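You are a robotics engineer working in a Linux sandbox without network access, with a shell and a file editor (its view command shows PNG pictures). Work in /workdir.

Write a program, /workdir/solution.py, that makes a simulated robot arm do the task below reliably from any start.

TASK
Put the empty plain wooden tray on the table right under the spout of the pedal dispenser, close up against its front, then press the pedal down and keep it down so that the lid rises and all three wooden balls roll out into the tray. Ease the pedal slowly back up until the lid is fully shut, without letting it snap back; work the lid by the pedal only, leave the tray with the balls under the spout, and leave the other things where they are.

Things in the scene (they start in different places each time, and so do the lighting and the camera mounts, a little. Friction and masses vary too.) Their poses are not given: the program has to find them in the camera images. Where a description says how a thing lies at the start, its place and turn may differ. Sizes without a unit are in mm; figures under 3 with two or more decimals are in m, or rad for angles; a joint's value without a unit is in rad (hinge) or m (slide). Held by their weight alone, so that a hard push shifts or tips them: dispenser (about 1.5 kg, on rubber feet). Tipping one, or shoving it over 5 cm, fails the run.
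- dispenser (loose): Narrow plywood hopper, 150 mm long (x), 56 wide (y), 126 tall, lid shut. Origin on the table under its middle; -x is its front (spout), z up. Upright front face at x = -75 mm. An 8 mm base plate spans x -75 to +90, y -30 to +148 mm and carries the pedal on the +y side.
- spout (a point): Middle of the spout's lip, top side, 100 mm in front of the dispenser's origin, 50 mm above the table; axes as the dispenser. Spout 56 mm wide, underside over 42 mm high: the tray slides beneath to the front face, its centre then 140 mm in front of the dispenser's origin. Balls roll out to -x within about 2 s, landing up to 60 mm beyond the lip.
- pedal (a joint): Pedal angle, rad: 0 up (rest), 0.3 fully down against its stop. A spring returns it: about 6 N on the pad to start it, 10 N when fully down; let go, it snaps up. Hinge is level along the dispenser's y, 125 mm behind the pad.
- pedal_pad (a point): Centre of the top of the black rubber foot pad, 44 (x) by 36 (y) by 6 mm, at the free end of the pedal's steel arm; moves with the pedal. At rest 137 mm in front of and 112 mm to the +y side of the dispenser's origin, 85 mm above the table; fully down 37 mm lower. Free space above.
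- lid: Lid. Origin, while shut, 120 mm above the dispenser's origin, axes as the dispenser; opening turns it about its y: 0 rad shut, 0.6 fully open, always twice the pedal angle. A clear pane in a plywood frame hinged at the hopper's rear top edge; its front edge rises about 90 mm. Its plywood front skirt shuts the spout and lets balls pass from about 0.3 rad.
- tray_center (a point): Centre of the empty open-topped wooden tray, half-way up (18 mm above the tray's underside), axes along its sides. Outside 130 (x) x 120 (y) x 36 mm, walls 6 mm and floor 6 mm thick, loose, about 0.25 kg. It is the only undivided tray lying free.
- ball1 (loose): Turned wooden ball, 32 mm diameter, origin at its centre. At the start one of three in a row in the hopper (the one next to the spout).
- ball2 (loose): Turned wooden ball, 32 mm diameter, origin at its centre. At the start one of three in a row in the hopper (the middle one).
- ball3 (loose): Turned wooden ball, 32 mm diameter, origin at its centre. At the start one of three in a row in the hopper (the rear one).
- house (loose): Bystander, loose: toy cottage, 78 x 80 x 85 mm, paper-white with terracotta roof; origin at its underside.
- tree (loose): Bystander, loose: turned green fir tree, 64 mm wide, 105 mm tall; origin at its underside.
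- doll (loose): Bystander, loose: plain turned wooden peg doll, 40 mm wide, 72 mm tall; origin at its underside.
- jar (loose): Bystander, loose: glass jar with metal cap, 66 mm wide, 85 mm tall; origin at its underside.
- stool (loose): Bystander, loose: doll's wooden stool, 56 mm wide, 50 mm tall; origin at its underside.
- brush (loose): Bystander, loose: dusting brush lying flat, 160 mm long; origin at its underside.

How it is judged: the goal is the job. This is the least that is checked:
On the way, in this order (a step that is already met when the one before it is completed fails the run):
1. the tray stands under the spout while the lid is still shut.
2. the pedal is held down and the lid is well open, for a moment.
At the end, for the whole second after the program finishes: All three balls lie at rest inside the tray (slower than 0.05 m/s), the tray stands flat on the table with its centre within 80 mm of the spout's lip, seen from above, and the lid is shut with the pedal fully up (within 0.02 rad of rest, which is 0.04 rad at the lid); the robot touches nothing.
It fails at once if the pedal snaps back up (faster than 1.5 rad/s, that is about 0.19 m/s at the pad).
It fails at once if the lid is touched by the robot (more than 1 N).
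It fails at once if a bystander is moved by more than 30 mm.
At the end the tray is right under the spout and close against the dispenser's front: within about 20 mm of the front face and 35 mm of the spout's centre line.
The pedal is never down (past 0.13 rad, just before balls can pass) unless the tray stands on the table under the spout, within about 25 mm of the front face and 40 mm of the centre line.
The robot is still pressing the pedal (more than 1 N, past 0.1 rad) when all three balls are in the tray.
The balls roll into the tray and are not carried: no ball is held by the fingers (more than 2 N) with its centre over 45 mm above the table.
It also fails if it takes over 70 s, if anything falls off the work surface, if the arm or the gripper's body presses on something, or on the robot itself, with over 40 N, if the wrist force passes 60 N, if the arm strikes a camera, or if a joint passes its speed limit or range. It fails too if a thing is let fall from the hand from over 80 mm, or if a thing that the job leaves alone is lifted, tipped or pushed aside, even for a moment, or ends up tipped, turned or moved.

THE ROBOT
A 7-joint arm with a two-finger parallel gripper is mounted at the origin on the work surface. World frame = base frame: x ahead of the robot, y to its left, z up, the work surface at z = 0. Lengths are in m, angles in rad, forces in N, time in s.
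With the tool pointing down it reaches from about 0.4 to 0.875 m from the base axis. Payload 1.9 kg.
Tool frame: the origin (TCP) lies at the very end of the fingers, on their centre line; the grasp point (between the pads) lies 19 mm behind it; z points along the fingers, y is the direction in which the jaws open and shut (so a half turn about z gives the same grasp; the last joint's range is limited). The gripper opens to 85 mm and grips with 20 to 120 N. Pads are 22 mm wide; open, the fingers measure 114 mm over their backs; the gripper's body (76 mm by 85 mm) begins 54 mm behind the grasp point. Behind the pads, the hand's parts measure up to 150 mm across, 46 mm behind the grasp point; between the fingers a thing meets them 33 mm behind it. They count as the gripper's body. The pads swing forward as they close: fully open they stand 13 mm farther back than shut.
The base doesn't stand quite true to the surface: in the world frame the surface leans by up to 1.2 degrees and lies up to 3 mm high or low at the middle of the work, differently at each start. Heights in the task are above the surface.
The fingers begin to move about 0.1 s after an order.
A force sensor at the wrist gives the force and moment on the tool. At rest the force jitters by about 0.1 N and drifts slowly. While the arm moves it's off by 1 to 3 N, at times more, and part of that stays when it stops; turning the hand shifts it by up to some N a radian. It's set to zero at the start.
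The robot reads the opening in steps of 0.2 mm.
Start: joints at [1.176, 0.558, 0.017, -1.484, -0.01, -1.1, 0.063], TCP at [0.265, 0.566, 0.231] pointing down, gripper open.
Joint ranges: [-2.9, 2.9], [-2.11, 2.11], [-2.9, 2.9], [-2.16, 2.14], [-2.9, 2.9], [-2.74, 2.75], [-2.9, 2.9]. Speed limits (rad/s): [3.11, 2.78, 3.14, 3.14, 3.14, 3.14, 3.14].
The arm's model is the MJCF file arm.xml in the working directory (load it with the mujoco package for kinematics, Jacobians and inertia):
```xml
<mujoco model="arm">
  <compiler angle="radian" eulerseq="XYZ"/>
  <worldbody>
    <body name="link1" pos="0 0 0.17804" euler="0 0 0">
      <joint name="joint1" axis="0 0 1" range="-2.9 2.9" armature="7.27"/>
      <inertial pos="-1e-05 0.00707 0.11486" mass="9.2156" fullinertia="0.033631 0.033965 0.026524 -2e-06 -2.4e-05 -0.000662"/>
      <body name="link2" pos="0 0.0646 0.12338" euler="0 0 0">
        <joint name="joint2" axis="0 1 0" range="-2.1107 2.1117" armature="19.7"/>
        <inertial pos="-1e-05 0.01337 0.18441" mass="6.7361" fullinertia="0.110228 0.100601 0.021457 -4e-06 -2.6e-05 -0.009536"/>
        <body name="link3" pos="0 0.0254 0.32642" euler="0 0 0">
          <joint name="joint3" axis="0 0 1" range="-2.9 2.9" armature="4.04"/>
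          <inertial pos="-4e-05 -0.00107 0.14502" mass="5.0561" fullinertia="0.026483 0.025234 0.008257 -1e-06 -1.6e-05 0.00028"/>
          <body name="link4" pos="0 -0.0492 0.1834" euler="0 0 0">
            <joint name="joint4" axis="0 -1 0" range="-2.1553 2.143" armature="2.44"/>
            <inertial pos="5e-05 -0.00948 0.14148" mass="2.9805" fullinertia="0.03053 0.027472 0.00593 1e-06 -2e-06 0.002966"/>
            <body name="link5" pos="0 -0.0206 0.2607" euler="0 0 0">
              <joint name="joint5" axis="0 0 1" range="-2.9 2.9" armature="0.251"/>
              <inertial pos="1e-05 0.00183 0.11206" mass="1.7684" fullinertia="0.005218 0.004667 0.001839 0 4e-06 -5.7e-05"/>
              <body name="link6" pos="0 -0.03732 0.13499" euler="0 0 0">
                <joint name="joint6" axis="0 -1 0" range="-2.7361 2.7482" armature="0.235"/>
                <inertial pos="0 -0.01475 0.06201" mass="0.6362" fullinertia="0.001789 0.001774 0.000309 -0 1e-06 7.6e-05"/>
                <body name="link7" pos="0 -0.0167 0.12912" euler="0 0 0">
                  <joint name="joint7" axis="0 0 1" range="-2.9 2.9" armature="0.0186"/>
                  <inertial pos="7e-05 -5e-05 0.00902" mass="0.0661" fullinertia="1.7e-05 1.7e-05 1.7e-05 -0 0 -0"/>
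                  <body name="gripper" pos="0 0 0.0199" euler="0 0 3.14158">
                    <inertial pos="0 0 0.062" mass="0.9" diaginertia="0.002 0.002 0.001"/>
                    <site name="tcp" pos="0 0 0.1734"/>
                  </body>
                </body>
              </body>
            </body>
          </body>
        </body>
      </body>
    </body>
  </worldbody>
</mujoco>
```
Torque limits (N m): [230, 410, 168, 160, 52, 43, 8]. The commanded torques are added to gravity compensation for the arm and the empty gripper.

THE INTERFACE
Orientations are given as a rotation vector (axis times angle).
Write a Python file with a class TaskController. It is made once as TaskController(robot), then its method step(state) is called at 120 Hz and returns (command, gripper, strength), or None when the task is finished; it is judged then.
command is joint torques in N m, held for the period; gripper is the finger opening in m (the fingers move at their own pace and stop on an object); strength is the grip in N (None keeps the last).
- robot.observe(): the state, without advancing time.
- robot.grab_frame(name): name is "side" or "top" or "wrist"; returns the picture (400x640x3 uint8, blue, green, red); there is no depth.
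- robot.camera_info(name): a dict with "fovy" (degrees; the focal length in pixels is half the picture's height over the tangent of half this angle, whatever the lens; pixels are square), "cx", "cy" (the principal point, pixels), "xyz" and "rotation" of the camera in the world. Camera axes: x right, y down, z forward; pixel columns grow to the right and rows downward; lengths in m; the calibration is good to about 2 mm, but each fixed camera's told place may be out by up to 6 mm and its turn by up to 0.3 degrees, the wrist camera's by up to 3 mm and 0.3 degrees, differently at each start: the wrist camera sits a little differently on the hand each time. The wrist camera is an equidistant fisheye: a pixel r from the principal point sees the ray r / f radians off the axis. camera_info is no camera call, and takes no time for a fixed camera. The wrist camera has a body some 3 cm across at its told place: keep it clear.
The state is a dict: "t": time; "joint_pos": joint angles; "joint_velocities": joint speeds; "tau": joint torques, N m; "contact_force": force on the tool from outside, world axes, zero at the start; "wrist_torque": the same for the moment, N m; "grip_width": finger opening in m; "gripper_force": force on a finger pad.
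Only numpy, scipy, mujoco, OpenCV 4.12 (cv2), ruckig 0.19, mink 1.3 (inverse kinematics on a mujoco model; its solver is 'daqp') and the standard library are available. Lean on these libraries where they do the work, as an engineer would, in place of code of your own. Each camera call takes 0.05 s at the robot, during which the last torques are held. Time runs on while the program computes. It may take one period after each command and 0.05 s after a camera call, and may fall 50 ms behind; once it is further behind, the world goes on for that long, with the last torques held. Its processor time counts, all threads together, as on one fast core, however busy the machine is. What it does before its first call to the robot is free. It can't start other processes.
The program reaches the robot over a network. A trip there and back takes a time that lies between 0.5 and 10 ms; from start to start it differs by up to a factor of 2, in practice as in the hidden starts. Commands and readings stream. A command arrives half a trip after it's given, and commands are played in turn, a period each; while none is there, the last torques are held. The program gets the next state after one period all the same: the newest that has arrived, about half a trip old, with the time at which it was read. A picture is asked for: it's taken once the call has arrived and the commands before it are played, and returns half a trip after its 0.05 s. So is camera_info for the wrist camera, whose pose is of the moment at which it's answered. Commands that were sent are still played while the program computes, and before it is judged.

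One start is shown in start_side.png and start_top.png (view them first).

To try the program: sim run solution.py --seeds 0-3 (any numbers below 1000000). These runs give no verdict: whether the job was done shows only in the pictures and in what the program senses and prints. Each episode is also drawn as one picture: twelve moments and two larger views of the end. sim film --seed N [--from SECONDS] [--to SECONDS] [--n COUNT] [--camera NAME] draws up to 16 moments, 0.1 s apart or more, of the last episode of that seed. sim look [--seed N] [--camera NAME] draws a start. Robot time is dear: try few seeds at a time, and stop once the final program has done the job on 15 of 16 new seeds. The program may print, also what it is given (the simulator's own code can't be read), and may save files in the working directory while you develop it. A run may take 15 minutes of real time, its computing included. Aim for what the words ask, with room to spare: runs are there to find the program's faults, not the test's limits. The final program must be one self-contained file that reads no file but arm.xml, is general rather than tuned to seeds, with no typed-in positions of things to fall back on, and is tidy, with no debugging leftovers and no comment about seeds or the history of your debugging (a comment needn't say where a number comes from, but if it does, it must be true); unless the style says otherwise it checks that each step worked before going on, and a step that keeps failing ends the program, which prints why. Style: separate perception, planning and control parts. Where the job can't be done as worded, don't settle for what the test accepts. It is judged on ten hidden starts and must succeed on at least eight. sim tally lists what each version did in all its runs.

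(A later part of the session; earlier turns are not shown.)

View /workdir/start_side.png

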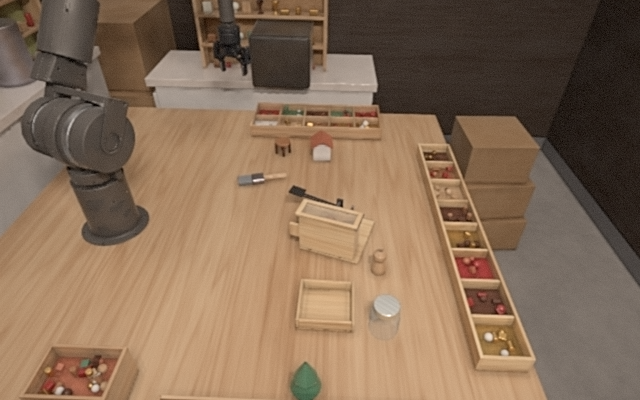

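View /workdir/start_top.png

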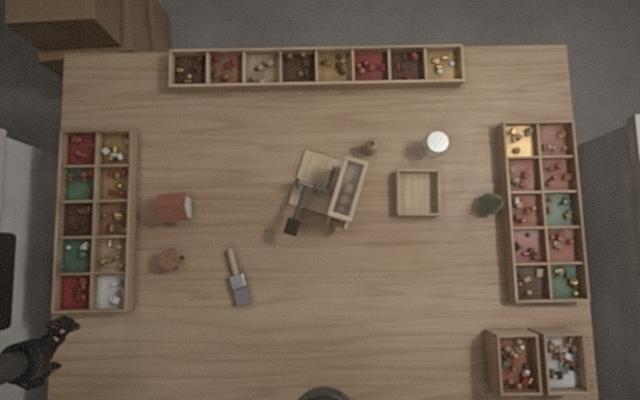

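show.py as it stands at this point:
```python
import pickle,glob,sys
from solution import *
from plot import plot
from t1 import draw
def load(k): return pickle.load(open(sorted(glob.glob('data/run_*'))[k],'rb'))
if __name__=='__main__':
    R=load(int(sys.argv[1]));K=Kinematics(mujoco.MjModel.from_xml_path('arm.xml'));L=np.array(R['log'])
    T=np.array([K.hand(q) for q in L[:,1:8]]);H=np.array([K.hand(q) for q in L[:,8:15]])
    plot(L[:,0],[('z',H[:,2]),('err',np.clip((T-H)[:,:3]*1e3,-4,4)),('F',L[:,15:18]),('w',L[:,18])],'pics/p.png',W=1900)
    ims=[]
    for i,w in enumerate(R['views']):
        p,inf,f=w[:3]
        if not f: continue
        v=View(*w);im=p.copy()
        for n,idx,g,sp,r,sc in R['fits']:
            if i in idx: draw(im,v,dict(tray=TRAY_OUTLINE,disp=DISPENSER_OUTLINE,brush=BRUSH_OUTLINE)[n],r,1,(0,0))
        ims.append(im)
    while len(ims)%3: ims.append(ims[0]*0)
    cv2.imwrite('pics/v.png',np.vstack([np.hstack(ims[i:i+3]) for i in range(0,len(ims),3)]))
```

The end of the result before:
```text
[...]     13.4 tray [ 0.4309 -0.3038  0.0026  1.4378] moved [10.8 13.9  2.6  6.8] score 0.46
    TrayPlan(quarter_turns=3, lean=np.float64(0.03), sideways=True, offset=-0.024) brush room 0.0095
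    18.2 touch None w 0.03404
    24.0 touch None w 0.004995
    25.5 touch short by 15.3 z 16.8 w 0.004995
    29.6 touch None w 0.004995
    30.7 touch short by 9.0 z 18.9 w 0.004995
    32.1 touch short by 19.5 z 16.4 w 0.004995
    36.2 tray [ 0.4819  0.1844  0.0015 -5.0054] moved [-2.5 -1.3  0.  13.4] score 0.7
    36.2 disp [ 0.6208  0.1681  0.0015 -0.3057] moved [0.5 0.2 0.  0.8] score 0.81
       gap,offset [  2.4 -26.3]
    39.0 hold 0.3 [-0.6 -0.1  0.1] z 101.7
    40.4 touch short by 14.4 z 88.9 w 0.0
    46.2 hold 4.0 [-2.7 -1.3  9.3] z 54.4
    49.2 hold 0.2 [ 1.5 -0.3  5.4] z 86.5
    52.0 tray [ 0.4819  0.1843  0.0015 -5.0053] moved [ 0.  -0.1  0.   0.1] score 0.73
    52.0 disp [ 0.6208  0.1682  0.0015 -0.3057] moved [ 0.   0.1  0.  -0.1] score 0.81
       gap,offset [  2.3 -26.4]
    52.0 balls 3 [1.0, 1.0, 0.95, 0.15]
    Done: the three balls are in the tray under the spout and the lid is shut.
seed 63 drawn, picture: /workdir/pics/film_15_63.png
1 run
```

```bash
cd /workdir; python show.py -1; sim film --seed 61 --from 21 --to 30 --n 6 --camera side; sim film --seed 61 --from 22 --to 30 --n 6 --camera wrist; ls -t pics | head -3
```

View /workdir/pics/v.png

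```text
picture: /workdir/pics/part_1_61.png
picture: /workdir/pics/part_2_61.png
part_2_61.png
part_1_61.png
v.png
```

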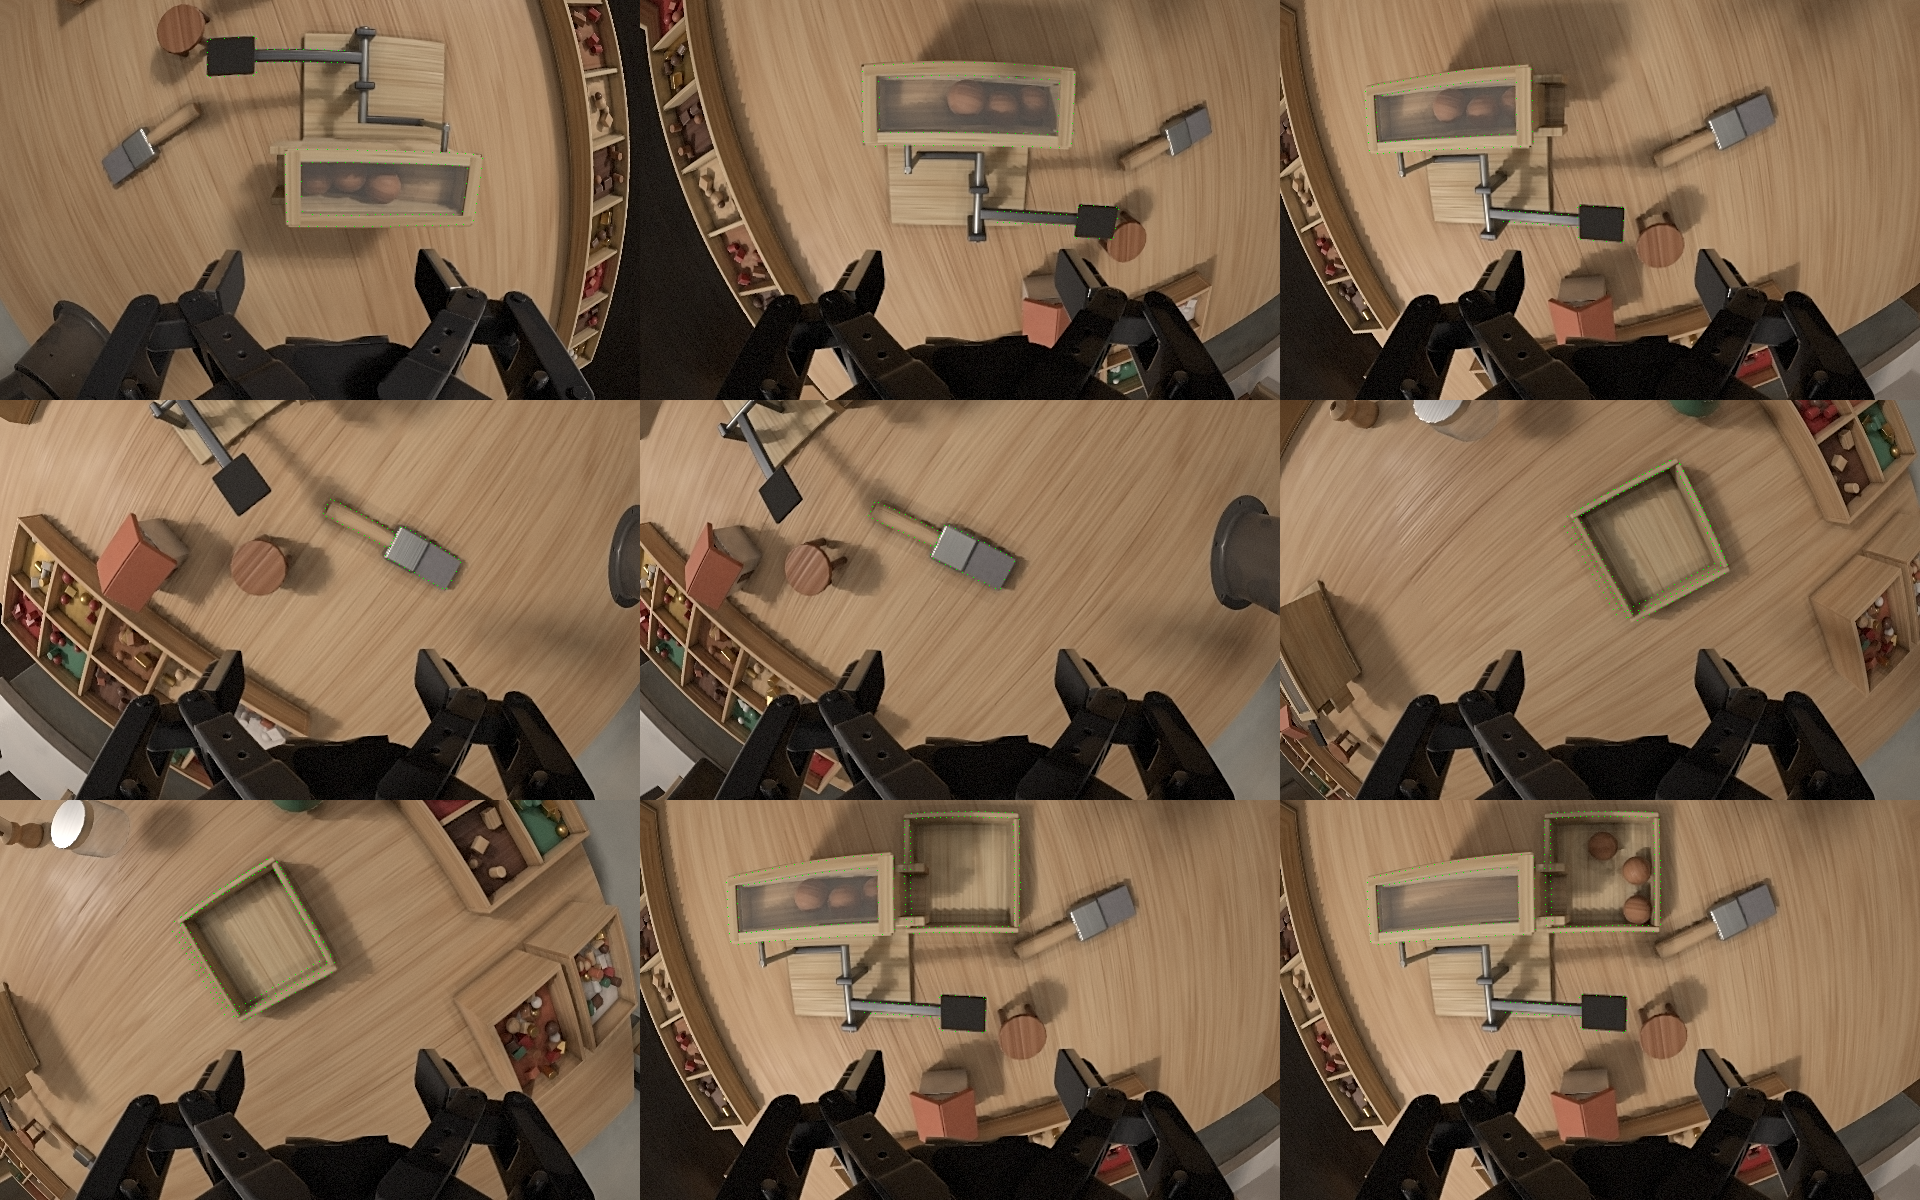

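View /workdir/pics/part_2_61.png

View /workdir/pics/part_1_61.png

```bash
cd /workdir; cat solution.py; awk 'length>120' solution.py
```

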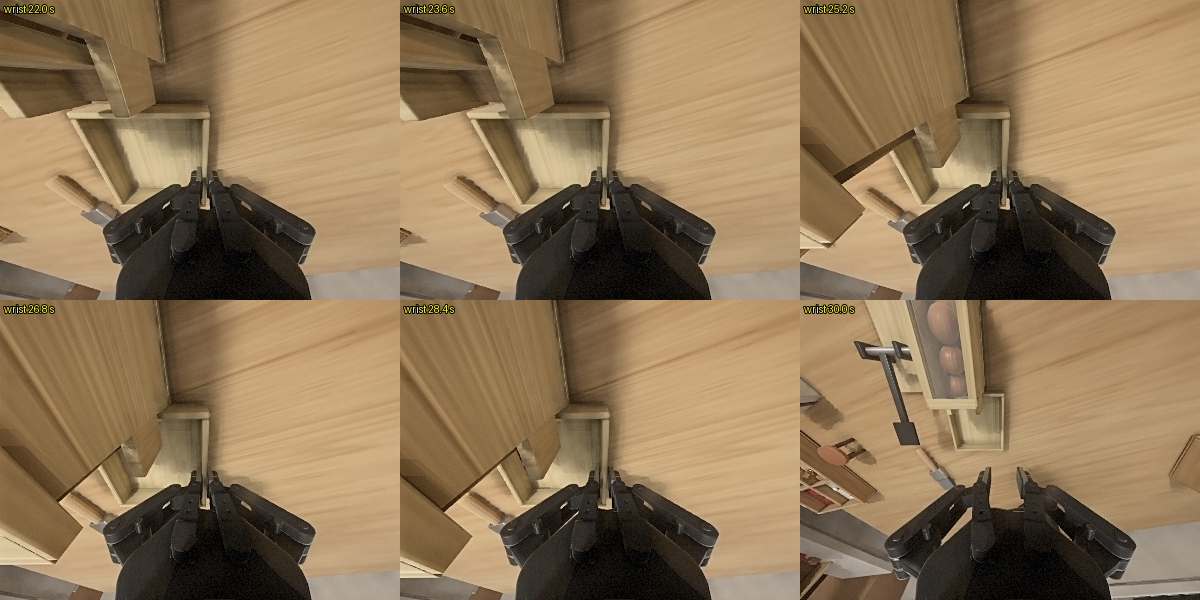

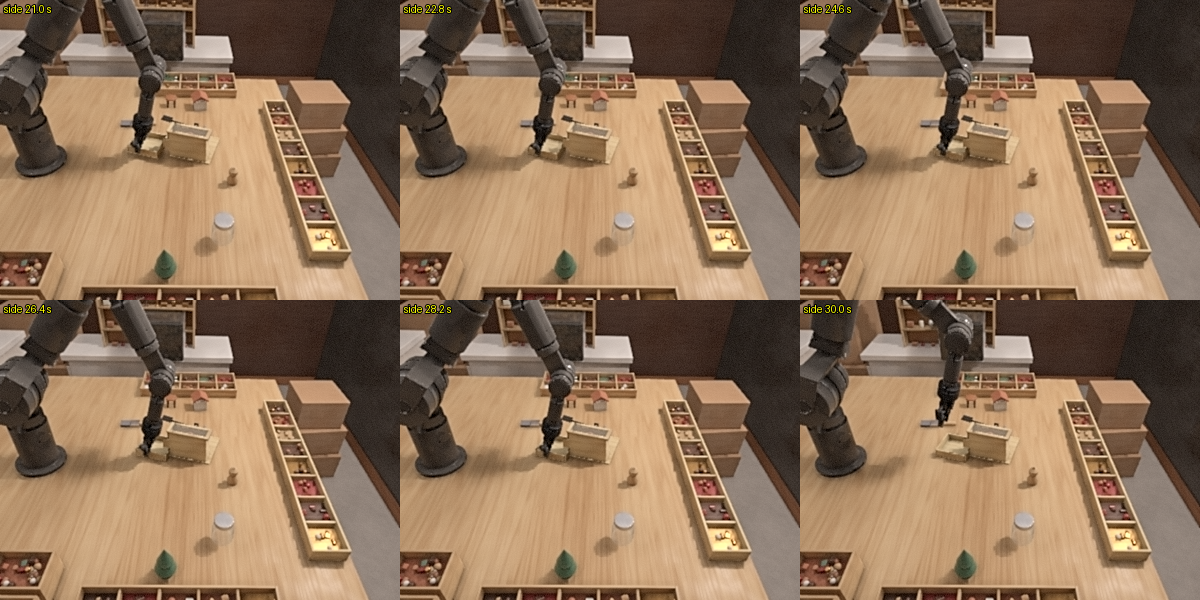

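```text
"""Seat the tray under the pedal dispenser's spout and pedal the three balls into it.

Perception finds things by matching their known shapes to the pictures, planning
turns them into hand poses and joint paths, control follows those paths with
torques, and TaskController runs the steps and checks each one.

Units are m, rad, N and s.  A thing's pose is (x, y, z, yaw) of the middle of its
underside.  A hand pose is (x, y, z, yaw, lean) of the TCP: the fingers point down,
the camera is on the side given by yaw, and lean tips the wrist towards that side.
"""
import itertools
from dataclasses import dataclass, replace

import cv2
import mink
import mujoco
import numpy as np
import ruckig
from scipy.interpolate import CubicSpline
from scipy.optimize import minimize
from scipy.spatial.transform import Rotation

cv2.setNumThreads(1)

PERIOD = 1 / 120

TRAY_HALF = np.array([0.065, 0.060])
TRAY_HEIGHT = 0.036
TRAY_WALL = 0.006
BALL_RADIUS = 0.016
BALL_COUNT = 3

# In the dispenser's frame.
FRONT_X = -0.075
LIP_X = -0.100
LID_TOP = 0.126
LID_FRONT_X = -0.085
LID_HALF_WIDTH = 0.0315
PAD = np.array([-0.137, 0.112, 0.085])
HINGE = np.array([-0.015, 0.112, 0.060])
PAD_HALF = np.array([0.022, 0.018])
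PAD_SLOPE = 0.15
SPOUT_HALF_WIDTH = 0.028

# Centres of the tops and half sizes, in the brush's frame.
BRUSH_HEAD = np.array([-0.040, 0, 0.014]), np.array([0.041, 0.019])
BRUSH_HANDLE = np.array([0.040, 0, 0.010]), np.array([0.039, 0.009])


class StepFailed(Exception):
    """A step did not work and cannot be put right."""


def wrap(angle):
    return (angle + np.pi) % (2 * np.pi) - np.pi


def to_world(pose, points):
    """Points given in the frame of `pose`; the leading axes broadcast."""
    pose, points = np.asarray(pose), np.asarray(points)
    c, s = np.cos(pose[..., 3]), np.sin(pose[..., 3])
    x, y, z = np.moveaxis(points, -1, 0)
    return np.stack([pose[..., 0] + c * x - s * y, pose[..., 1] + s * x + c * y, pose[..., 2] + z], -1)


def to_local(pose, points):
    return to_world(np.array([0, 0, 0, -pose[3]]), np.asarray(points) - pose[:3])


def distance_outside(points, low, high):
    """How far points lie beyond the sides of a rectangle, seen from above; negative inside."""
    return np.maximum(low - points[:, :2], points[:, :2] - high).max(1)


def grid(*axes):
    return np.stack(np.meshgrid(*axes, indexing="ij"), -1)


# ---------------------------------------------------------------- perception

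GOOD_FIT = 0.5
GOOD_FIT_UNDER_SPOUT = 0.4


class View:
    """A calibrated picture.  It is kept in log colour, where contrast does not depend on the light."""

    def __init__(self, picture, info, fisheye, mount_error=(0.0, 0.0, 0.0)):
        self.image = np.log(cv2.GaussianBlur(picture.astype(np.float32), (0, 0), 0.7) + 8)
        self.focal = picture.shape[0] / 2 / np.tan(np.radians(info["fovy"]) / 2)
        self.centre = info["cx"], info["cy"]
        self.rotation = Rotation.from_rotvec(info["rotation"]).as_matrix().astype(np.float32)
        self.position = np.float32(info["xyz"] - self.rotation @ mount_error)
        self.fisheye = fisheye

    def project(self, points):
        x, y, z = np.moveaxis((np.asarray(points, np.float32) - self.position) @ self.rotation, -1, 0)
        if self.fisheye:
            off_axis = np.sqrt(x * x + y * y) + 1e-9
            scale = np.arctan2(off_axis, z) / off_axis
        else:
            scale = 1 / z
        scale *= self.focal
        return (x * scale + self.centre[0]).astype(np.float32), (y * scale + self.centre[1]).astype(np.float32)

    def sample(self, points):
        """The colour seen at each world point."""
        u, v = (c.reshape(len(points), -1) for c in self.project(points))
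        colours = cv2.remap(self.image, u, v, cv2.INTER_LINEAR, borderMode=cv2.BORDER_REPLICATE)
        return colours.reshape(points.shape)


class TableMap:
    """What the overhead picture shows of the table within the arm's reach."""

    NEAREST, FARTHEST = 0.3, 0.92
    CELL = 0.005

    def __init__(self, top):
        self.top = top
        self.brightness = cv2.cvtColor(top.image, cv2.COLOR_BGR2GRAY)
        axis = np.arange(-self.FARTHEST, self.FARTHEST, self.CELL)
        points = grid(axis, axis, [0.0]).reshape(-1, 3)
        reach = np.linalg.norm(points, axis=1)
        u, v = top.project(points)
        rows, columns = self.brightness.shape
        kept = (reach > self.NEAREST) & (reach < self.FARTHEST) & (u > 0) & (u < columns - 1) & (v > 0) & (v < rows - 1)
        self.points = points[kept]

        smooth = cv2.GaussianBlur(top.image, (0, 0), 1.1)
        hue = np.diff(smooth, axis=2)
        wood = np.median(self._at(hue, self.points), 0)
        self.coloured = np.linalg.norm(hue - wood, axis=2) > 0.12
        self.edgy = np.hypot(*np.gradient(smooth.mean(2))) > 0.045
        self.bare = np.float32(~self.coloured & ~self.edgy)

    def _at(self, image, points):
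        u, v = self.top.project(points)
        return image[np.clip(np.int32(v + 0.5), 0, image.shape[0] - 1), np.clip(np.int32(u + 0.5), 0, image.shape[1] - 1)]

    def search(self, likeness, height, yaws):
        """The poses on the open table that answer `likeness`, the best first and one to a place."""
        area = self.points[self._at(cv2.blur(self.bare, (81, 81)), self.points) > 0.4][::7]
        peaks = [peak for yaw in yaws for plan in [PlanView(self, area, height, yaw)]
                 for peak in plan.peaks(likeness(plan)) if self.NEAREST < np.hypot(*peak[1][:2]) < self.FARTHEST]
        poses = []
        for _, pose in sorted(peaks, key=lambda peak: -peak[0]):
            if all(np.linalg.norm(pose[:2] - other[:2]) > 0.03 for other in poses):
                poses.append(pose)
        return poses[:6]

    def coloured_things(self, tray):
        """Points of the things that are not the colour of wood."""
        return self._marked(self.coloured, tray, 0.012)

    def sharp_edges(self, tray):
        """Points on the edges of any things, and of shadows; those of the tray's own shadow are left out."""
        return self._marked(self.edgy, tray, 0.04)

    def _marked(self, mask, tray, margin):
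        points = self.points + [0, 0, 0.06]
        return points[self._at(mask, points) & (distance_outside(to_local(tray, points), -TRAY_HALF, TRAY_HALF) > margin)]


class PlanView:
    """The brightness of a level plane over `area`, as a map whose axes are turned by `yaw`."""

    CELL = 0.003
    BORDER = np.array([0.1, 0.1, 0])

    def __init__(self, table, area, height, yaw):
        turn = np.array([0, 0, height, yaw])
        local = to_local(turn, area) * [1, 1, 0]
        low, high = local.min(0) - self.BORDER, local.max(0) + self.BORDER
        self.frame = np.append(to_world(turn, low), yaw)
        rows, columns, _ = np.int32((high - low) / self.CELL)
        corners = np.float32([[0, 0], [columns, 0], [columns, rows], [0, rows]])
        pixels = np.stack(table.top.project(self._point(corners[:, 1], corners[:, 0])), -1)
        warp = cv2.getPerspectiveTransform(pixels, corners)
        self.brightness = cv2.warpPerspective(table.brightness, warp, (columns, rows), borderMode=cv2.BORDER_REPLICATE)
        self.bare = cv2.warpPerspective(table.bare, warp, (columns, rows))
        self.wooden = cv2.warpPerspective(np.float32(~table.coloured), warp, (columns, rows))

    def _point(self, row, column):
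        return to_world(self.frame, np.stack([row, column, 0 * row], -1) * self.CELL)

    def box(self, x, y, length, width, layer=None):
        """For every cell, the mean brightness (or `layer`) over a box whose centre lies (x, y) from it."""
        kernel = [2 * int(side / self.CELL / 2) + 1 for side in (width, length)]
        means = cv2.blur(self.brightness if layer is None else layer, kernel)
        return np.roll(means, (-round(x / self.CELL), -round(y / self.CELL)), (0, 1))

    def peaks(self, score):
        """The highest few positive peaks of a score map, each as (score, pose on the table)."""
        rows, columns = np.nonzero((score > 0) & (score == cv2.dilate(score, np.ones((15, 15)))))
        return [(score[rows[i], columns[i]], np.array([*self._point(rows[i], columns[i])[:2], 0, self.frame[3]]))
                for i in np.argsort(-score[rows, columns])[:10]]


def tray_likeness(plan):
    """Four thin bright rims, the right distances apart, with bare wood inside and outside."""
    sides = []
    for axis, sign in itertools.product((0, 1), (-1, 1)):
        order = slice(None, None, 1 - 2 * axis)
        middle = TRAY_HALF[axis] - TRAY_WALL / 2
        inner, rim, outer = (plan.box(*(sign * (middle + shift), 0)[order], *(0, 0.1)[order])
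                             for shift in (-TRAY_WALL, 0, TRAY_WALL))
        sides.append(np.minimum(rim - (inner + outer) / 2, 0.15))
    floor, near, far = (plan.box(0, 0, side, side, plan.bare) for side in (0.07, 0.16, 0.24))
    round_about = (far * 0.24 ** 2 - near * 0.16 ** 2) / (0.24 ** 2 - 0.16 ** 2)
    return (np.min(sides, 0) + np.mean(sides, 0)) * floor * round_about


def pad_likeness(plan):
    """A dark patch about as large as the pedal's pad, amid wood."""
    core, surroundings = (cv2.getStructuringElement(cv2.MORPH_ELLIPSE, (cells, cells)) for cells in (9, 23))
    darkness = cv2.morphologyEx(plan.brightness, cv2.MORPH_CLOSE, surroundings) - cv2.dilate(plan.brightness, core)
    return cv2.blur(np.maximum(darkness, 0), (3, 3)) * (plan.box(0, 0, 0.2, 0.2, plan.wooden) - 0.6)


def brush_head_likeness(plan):
    """A patch of the right length and width that is not the colour of wood, amid wood."""
    around = np.minimum.reduce([plan.box(0, side * 0.034, 0.07, 0.012, plan.wooden) for side in (-1, 1)])
    return around - plan.box(0, 0, 0.08, 0.036, plan.wooden) + plan.box(0, 0, 0.2, 0.2, plan.wooden) - 1


class Outline:
    """A thing's level edges, fitted to pictures by the contrast across them.

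    `edges` are told by any change of colour; `sided_edges` only by the change `towards`,
    from their left side to their right.  `lookalike_turns` are the turns of the thing
    that a distant picture may not tell apart.
    """

    PIECE = 0.03
    SAMPLES = 4

    def __init__(self, edges, sided_edges=(), towards=(0, 0, 0), lookalike_turns=(0.0,)):
        self.towards, self.lookalike_turns = np.float32(towards), lookalike_turns
        points, normals, sided = [], [], []
        for index, (start, end) in enumerate([*edges, *sided_edges]):
            along = end - start
            pieces = max(1, round(np.linalg.norm(along) / self.PIECE))
            shares = np.linspace(0.06, 0.94, pieces * self.SAMPLES).reshape(pieces, -1, 1)
            points.extend(start + shares * along)
            normals += [np.cross(along, [0, 0, 1]) / np.linalg.norm(along)] * pieces
            sided += [index >= len(edges)] * pieces
        self.points, self.normals, self.sided = np.float32(points), np.float32(normals), np.array(sided)

    def _scores(self, views, poses, gap):
        """For each pose, the mean contrast between points `gap` to either side of the edges, 1 at most."""
        across = gap * self.normals[:, None]
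        probes = np.stack([self.points + across, self.points - across])
        scores = []
        for batch in np.array_split(np.float32(poses), len(poses) // 200 + 1):
            points = to_world(batch[:, None, None, None], probes)
            colours = np.stack([view.sample(points) for view in views])
            change = (colours[:, :, 0] - colours[:, :, 1]).mean(3)
            contrast = np.where(self.sided, change @ self.towards, np.linalg.norm(change, axis=-1) / 0.2)
            scores.append(np.tanh(contrast).mean((0, 2)))
        return np.concatenate(scores)

    def best(self, views, poses):
        """The best of `poses` and its score."""
        scores = self._scores(views, poses, 0.002)
        return poses[scores.argmax()], scores.max()

    def fit(self, views, guess, spread):
        """The best pose within about `spread` of `guess`, and its score from 0 to 1."""
        step = np.array([0.003, 0.003, 0.005, 0.035])
        counts = np.round(np.array(spread) / step)
        poses = guess + grid(*(np.arange(-n, n + 1) for n in counts)).reshape(-1, 4) * step
        free = np.diag(step)[counts > 0]
        simplex = 0.5 * np.eye(len(free) + 1, len(free), -1)
        fits = []
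        for start in poses[np.argsort(-self._scores(views, poses, 0.002))[:4]]:
            result = minimize(lambda x: -self._scores(views, [start + x @ free], 0.0012)[0], simplex[0],
                              method="Nelder-Mead", bounds=[(-1.5, 1.5)] * len(free),
                              options=dict(initial_simplex=simplex, xatol=0.03, fatol=1e-3))
            fits.append((start + result.x @ free, -result.fun))
        return max(fits, key=lambda fit: fit[1])


def rectangle(centre, half, slope=0.0):
    """Four edges, anticlockwise from the +x one."""
    corners = [centre + np.array([x, y, -slope * x]) for x, y in np.array([[1, -1], [1, 1], [-1, 1], [-1, -1]]) * half]
    return list(zip(corners, corners[1:] + corners[:1]))


BRIGHTER = np.array([1, 1, 1]) / 0.75
WARMER = np.array([-1, 0, 1]) / 0.15

# The rim is brighter than the walls inside it, and mostly brighter than what lies outside.
RIM_OUTSIDE = rectangle([0, 0, TRAY_HEIGHT], TRAY_HALF)
RIM_INSIDE = rectangle([0, 0, TRAY_HEIGHT], TRAY_HALF - TRAY_WALL)
TRAY_OUTLINE = Outline(RIM_OUTSIDE, 2 * RIM_INSIDE + [edge[::-1] for edge in RIM_OUTSIDE], BRIGHTER,
                       lookalike_turns=(0.0, np.pi / 2))

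# The handle is easily mistaken for its shadow, so the grey head counts for more.
BRUSH_OUTLINE = Outline(rectangle(*BRUSH_HANDLE), 3 * rectangle(*BRUSH_HEAD), WARMER)

DISPENSER_OUTLINE = Outline(
    2 * rectangle(PAD, PAD_HALF, slope=PAD_SLOPE)
    + rectangle([-0.070, PAD[1], 0.071], [0.040, 0.006], slope=PAD_SLOPE)[1::2]  # pedal arm
    + rectangle([-0.0025, 0, LID_TOP], [0.082, LID_HALF_WIDTH])  # lid frame
    + rectangle([-0.003, 0, LID_TOP], [0.069, 0.0215]))  # pane


def spot_trays(table):
    """Rough poses at which the tray may stand, the likeliest first."""
    for pose in table.search(tray_likeness, TRAY_HEIGHT, np.radians(np.arange(-90, 90, 4))):
        yield TRAY_OUTLINE.fit([table.top], pose, (0.006, 0.006, 0, 0.07))[0]


def spot_dispensers(table):
    """Rough poses at which the dispenser may stand, the likeliest first."""
    shifts = np.arange(-2, 3) * 0.003
    about_pad = grid(shifts, shifts, [0], np.radians(np.arange(-180, 180, 2))).reshape(-1, 4)
    about_pad[:, :3] = to_world(about_pad, -PAD * [1, 1, 0])
    found = [DISPENSER_OUTLINE.best([table.top], pad + about_pad) for pad in table.search(pad_likeness, PAD[2], [0])]
    for pose, _ in sorted(found, key=lambda match: -match[1]):
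        yield DISPENSER_OUTLINE.fit([table.top], pose, (0.003, 0.003, 0, 0.035))[0]


def spot_brushes(table):
    """Rough poses at which the brush may lie, the likeliest first."""
    shifts = np.arange(-3, 4) * 0.003
    turns = np.radians(np.arange(-12, 13, 3))
< truncated lines 329-627 >
...TH ** 2 * (error + self.integral)
                        + 1.7 * self.BANDWIDTH * (velocity - state["joint_velocities"]))
        friction = (0.9 * self.DRY_FRICTION * np.tanh((velocity + 6 * error) / 0.008)
                    + self.VISCOUS_FRICTION * velocity)
        torque = self._inverse_dynamics(state["joint_pos"], velocity, acceleration) + friction
        return np.clip(torque, -0.8 * self.TORQUE_LIMITS, 0.8 * self.TORQUE_LIMITS)

    def let_rest(self):
        """No torque: gravity is compensated already, and the joints' friction holds the arm."""
        self.integral[:] = 0
        return np.zeros(7)


class Arm:
    """The arm's motions.  Each is a generator that yields one period's torques at a time."""

    JOINT_SPEED = np.array([1.0, 1.0, 1.0, 1.0, 1.2, 1.2, 1.6])
    RAMP = 0.35
    FORCE_LIMIT = 35.0

    def __init__(self, model, kinematics, state):
        self.servo, self.kinematics = Servo(model), kinematics
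        self.state = state
        self.force = np.zeros(3)
        self.joints = np.array(state["joint_pos"])
        self.opening, self.strength = state["grip_width"], None

    def update(self, state):
        self.state = state
        self.force = self.force + 0.3 * (state["contact_force"] - self.force)

    @property
    def target(self):
        return self.kinematics.hand(self.joints)

    @property
    def hand(self):
        return self.kinematics.hand(np.array(self.state["joint_pos"]))

    def hold(self, duration):
        """Stay put.  Returns the mean force over the later half of the time."""
        forces = []
        for _ in range(round(duration / PERIOD)):
            yield self.servo.track(self.state, self.joints, np.zeros(7), np.zeros(7))
            forces.append(self.state["contact_force"])
        return np.mean(forces[len(forces) // 2:], 0)

    def rest(self):
        """Come to rest on torques that may be held for long, as during pictures and computing."""
        yield from self.hold(0.15)
        for _ in range(8):
            yield self.servo.let_rest()

    def follow(self, hands, speed, until=None):
        """Pass through the hand poses.  If `until()` comes true, stop and return the pose where it did."""
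        path = self.kinematics.path(self.joints, hands)
        length = np.linalg.norm(np.diff(hands[:, :3], axis=0), axis=1).sum()
        slopes = np.abs(path(np.linspace(0, 1, 20), 1)).max(0)
        rate = 1 / max(length / speed, (slopes / self.JOINT_SPEED).max(), 0.1)
        ramp = self.RAMP if until is None else 0.05
        timing, given, progress = ruckig.Ruckig(1, PERIOD), ruckig.InputParameter(1), ruckig.OutputParameter(1)
        given.target_position, given.max_velocity = [1.0], [rate]
        given.max_acceleration, given.max_jerk = [rate / ramp], [3 * rate / ramp ** 2]
        stopped_at, result = None, ruckig.Result.Working
        while result == ruckig.Result.Working:
            if np.linalg.norm(self.force) > self.FORCE_LIMIT:
                raise StepFailed("the hand ran into something")
            if until and stopped_at is None and until():
                stopped_at = self.hand
                given.control_interface = ruckig.ControlInterface.Velocity
            result = timing.update(given, progress)
            progress.pass_to_input(given)
            s, ds, dds = progress.new_position[0], progress.new_velocity[0], progress.new_acceleration[0]
            self.joints = path(s)
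            yield self.servo.track(self.state, self.joints, path(s, 1) * ds, path(s, 1) * dds + path(s, 2) * ds ** 2)
        return stopped_at

    def move(self, hand, speed=0.45, until=None):
        return (yield from self.follow(poses_between(self.target, hand), speed, until))

    def touch(self, hand, speed, threshold):
        """Move towards a pose until something pushes back.  Returns the pose of contact, or None."""
        tare = yield from self.hold(0.25)
        way = hand[:3] - self.target[:3]
        way /= np.linalg.norm(way)
        return (yield from self.move(hand, speed, lambda: (tare - self.force) @ way > threshold))

    def grip(self, opening, strength=None):
        """Order an opening and wait for the fingers to stop.  Returns their opening."""
        self.opening, self.strength = opening, strength
        yield from self.hold(0.2)
        for _ in range(20):
            before = self.state["grip_width"]
            yield from self.hold(0.12)
            if abs(self.state["grip_width"] - before) < 0.0003:
                break
        return self.state["grip_width"]


# ------------------------------------------------------------------ the task

class TaskController:
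    ATTEMPTS = 3
    WIDE_OPEN = 0.085
    AROUND_WALL = 0.034
    ROLL_OUT_TIME = 4.0
    FINISH_BY = 67.0

    def __init__(self, robot):
        model = mujoco.MjModel.from_xml_path("arm.xml")
        model.opt.gravity[:] = 0
        self.kinematics = Kinematics(model)
        self.robot = robot
        self.arm = Arm(model, self.kinematics, robot.observe())
        self.mount_error = np.zeros(3)
        self.script = self.run()

    def step(self, state):
        self.arm.update(state)
        torque = next(self.script, None)
        return None if torque is None else (torque, self.arm.opening, self.arm.strength)

    def run(self):
        try:
            yield from self.do_job()
            print("Done: the three balls are in the tray under the spout and the lid is shut.")
        except StepFailed as failure:
            print(f"Stopped: {failure}.")
        yield from self.arm.rest()

    def do_job(self):
        tray, dispenser, plan = yield from self.survey()
        yield from self.pick_tray(tray, plan, tray_viewpoints)
        yield from self.carry_tray(plan, dispenser)
        empty_view, tray, dispenser = yield from self.seat_tray(plan, dispenser)
        yield from self.dispense(empty_view, tray, dispenser, plan)

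    def survey(self):
        """Find things from overhead, measure them with the wrist camera and plan the tray's way."""
        yield from self.arm.rest()
        table = TableMap(View(self.robot.grab_frame("top"), self.robot.camera_info("top"), fisheye=False))
        dispenser, views = yield from self.locate("dispenser", DISPENSER_OUTLINE, spot_dispensers(table),
                                                  dispenser_viewpoints)
        dispenser, self.mount_error = wrist_mount_error(views[-1], views[0], dispenser)

        brush = np.empty((0, 3))
        guesses = spot_brushes(table)
        if guesses and may_block_route(brush_points(guesses[0]), dispenser):
            pose, _ = yield from self.locate("brush", BRUSH_OUTLINE, guesses, brush_viewpoints)
            brush = brush_points(pose)

        tray, _ = yield from self.locate("tray", TRAY_OUTLINE, spot_trays(table), tray_viewpoints)
        plan = plan_tray(self.kinematics, tray, dispenser, table.coloured_things(tray), table.sharp_edges(tray), brush)
        return tray, dispenser, plan

    def look_from(self, viewpoints):
        views = []
        for hand in viewpoints:
            yield from self.arm.move(hand)
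            yield from self.arm.rest()
            views.append(View(self.robot.grab_frame("wrist"), self.robot.camera_info("wrist"), True, self.mount_error))
        return views

    def locate(self, name, outline, guesses, viewpoints):
        """Measure a thing, in the last two views, at the first rough pose where it really is."""
        for guess in itertools.islice(guesses, self.ATTEMPTS):
            hands = viewpoints(guess)
            if all(self.kinematics.reaches(hand) for hand in hands):
                views = yield from self.look_from(hands)
                fits = [outline.fit(views[-2:], guess + [0, 0, 0, turn], (0.021, 0.021, 0.01, 0.07))
                        for turn in outline.lookalike_turns]
                pose, score = max(fits, key=lambda fit: fit[1])
                if score > GOOD_FIT:
                    return pose, views
        raise StepFailed(f"the {name} was not found")

    def holds_wall(self):
        return abs(self.arm.state["grip_width"] - TRAY_WALL) < 0.003

    def pick_tray(self, tray, plan, viewpoints):
        """Pinch the tray's wall; after a miss, measure the tray again."""
        arm = self.arm
        for _ in range(self.ATTEMPTS):
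            hand = plan.hand(tray)
            arm.opening = self.AROUND_WALL
            yield from arm.move(raised(hand, CARRY_LIFT))
            yield from arm.move(raised(hand, 0.027), 0.25)
            if (yield from arm.touch(hand, 0.016, 3.5)) is None:
                yield from arm.grip(0.0, 50.0)
                if self.holds_wall():
                    return
                yield from arm.grip(self.AROUND_WALL)
            yield from arm.move(raised(hand, CARRY_LIFT), 0.25)
            arm.opening = self.WIDE_OPEN
            tray, _ = yield from self.locate("tray", TRAY_OUTLINE, [tray], viewpoints)
        raise StepFailed("the fingers did not close on the tray's wall")

    def carry_tray(self, plan, dispenser):
        """Lift the tray over everything and bring it down to just above the table, clear of the spout."""
        arm = self.arm
        entry = plan.hands(dispenser)[0]
        for hand, speed in ((raised(arm.target, CARRY_LIFT), 0.2), (raised(entry, CARRY_LIFT), 0.3),
                            (raised(entry, 0.022), 0.2)):
            yield from arm.move(hand, speed)
            if not self.holds_wall():
                raise StepFailed("the tray slipped from the fingers")
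        if (yield from arm.touch(raised(entry, 0.007), 0.015, 2.0)) is not None:
            yield from arm.move(raised(entry, 0.03), 0.05)
            raise StepFailed("the tray came down on something that lies on the table")

    def lower_tray(self):
        contact = yield from self.arm.touch(raised(self.arm.target, -0.022), 0.006, 1.8)
        if contact is None:
            raise StepFailed("the tray did not meet the table")
        return contact

    def slide_tray_home(self, plan, dispenser):
        """Slide the held tray, just off the table, under the spout until it touches the front, and set it down."""
        arm = self.arm
        yield from arm.move(raised((yield from self.lower_tray()), 0.002), 0.02)
        _, nearly, seated = plan.hands(dispenser)
        nearly[2] = seated[2] = arm.target[2]
        for _ in range(self.ATTEMPTS):
            contact = yield from arm.touch(nearly, 0.025, 3.5)
            if contact is None:
                break
            yield from arm.move(advanced(contact, -0.004), 0.02)
            nearly = advanced(nearly, -0.004)
        contact = yield from arm.touch(advanced(seated, 0.008), 0.006, 2.5)
        if contact is not None:
            yield from arm.move(advanced(contact, -0.001), 0.02)
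        yield from arm.move((yield from self.lower_tray()), 0.02)

    def seat_tray(self, plan, dispenser):
        """Leave the held tray against the dispenser's front.  Returns what `inspect` then gives."""
        arm = self.arm
        for attempts_left in reversed(range(self.ATTEMPTS)):
            yield from self.slide_tray_home(plan, dispenser)
            yield from arm.grip(self.AROUND_WALL)
            yield from arm.move(raised(arm.target, CARRY_LIFT), 0.2)
            view, tray, dispenser = yield from self.inspect(plan.tray_poses(dispenser)[-1], dispenser)
            if plan.is_seated(tray, dispenser):
                return view, tray, dispenser
            if attempts_left:
                yield from self.pick_tray(tray, plan, lambda _: dispenser_viewpoints(dispenser)[1:])
                yield from arm.move(raised(arm.target, 0.002), 0.02)
        raise StepFailed("the tray would not go up against the dispenser's front")

    def inspect(self, tray, dispenser):
        """Look down on the tray at the spout and on the shut dispenser.  Returns the view and both poses."""
        self.arm.opening = self.WIDE_OPEN
        views = yield from self.look_from(dispenser_viewpoints(dispenser)[-1:])
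        tray, tray_score = TRAY_OUTLINE.fit(views, tray, (0.027, 0.027, 0, 0.07))
        dispenser, dispenser_score = DISPENSER_OUTLINE.fit(views, dispenser, (0.012, 0.012, 0, 0.07))
        if tray_score < GOOD_FIT_UNDER_SPOUT:
            raise StepFailed("the tray is not to be seen at the spout")
        if dispenser_score < GOOD_FIT:
            raise StepFailed("the dispenser is not to be seen in its place with its lid shut")
        return views[0], tray, dispenser

    def dispense(self, empty_view, tray, dispenser, plan):
        """Work the pedal, again while a ball is missing and there is time, and check how things are left."""
        while True:
            began = self.arm.state["t"]
            yield from self.work_pedal(dispenser)
            view, tray, dispenser = yield from self.inspect(tray, dispenser)
            if not plan.is_seated(tray, dispenser):
                raise StepFailed("the tray has moved away from the spout")
            balls = count_balls(view, empty_view, tray)
            if balls == BALL_COUNT:
                return
            now = self.arm.state["t"]
            if now + (now - began) > self.FINISH_BY:
                raise StepFailed(f"only {balls} of the balls are to be seen in the tray")

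    def work_pedal(self, dispenser):
        """Press the pedal, hold it while the balls roll out and ease it back up."""
        arm = self.arm
        on_pad = hand_on_pad(dispenser)
        yield from arm.grip(0.0, 40.0)
        yield from arm.move(raised(on_pad, 0.1))
        yield from arm.move(raised(on_pad, 0.015), 0.2)
        tare = yield from arm.hold(0.3)
        contact = yield from arm.touch(raised(on_pad, -0.012), 0.012, 2.5)
        if contact is None:
            raise StepFailed("the fingers did not meet the pedal")

        # Stopping short of the pedal's stop, and limiting the push, keeps the dispenser from tipping.
        stroke = pedal_stroke(dispenser, contact, pedal_angle(contact, arm.target), PRESS_ANGLE)
        yield from arm.follow(stroke, 0.02, lambda: (arm.force - tare)[2] > 13.0)
        push = ((yield from arm.hold(self.ROLL_OUT_TIME)) - tare)[2]
        depth = pedal_angle(contact, arm.target)

        yield from arm.follow(pedal_stroke(dispenser, contact, depth, 0.015), 0.014)
        push_near_top = ((yield from arm.hold(0.2)) - tare)[2]
        yield from arm.move(raised(contact, 0.005), 0.01)
        yield from arm.move(raised(contact, 0.1), 0.2)
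        if depth < 0.2 or push < 4.0:
            raise StepFailed(f"the pedal did not go down (depth {depth:.2f} rad, push {push:.1f} N)")
        if push_near_top < 1.5:
            raise StepFailed("the pedal did not come back up with the fingers")
        return image[np.clip(np.int32(v + 0.5), 0, image.shape[0] - 1), np.clip(np.int32(u + 0.5), 0, image.shape[1] - 1)]
        return points[self._at(mask, points) & (distance_outside(to_local(tray, points), -TRAY_HALF, TRAY_HALF) > margin)]
```

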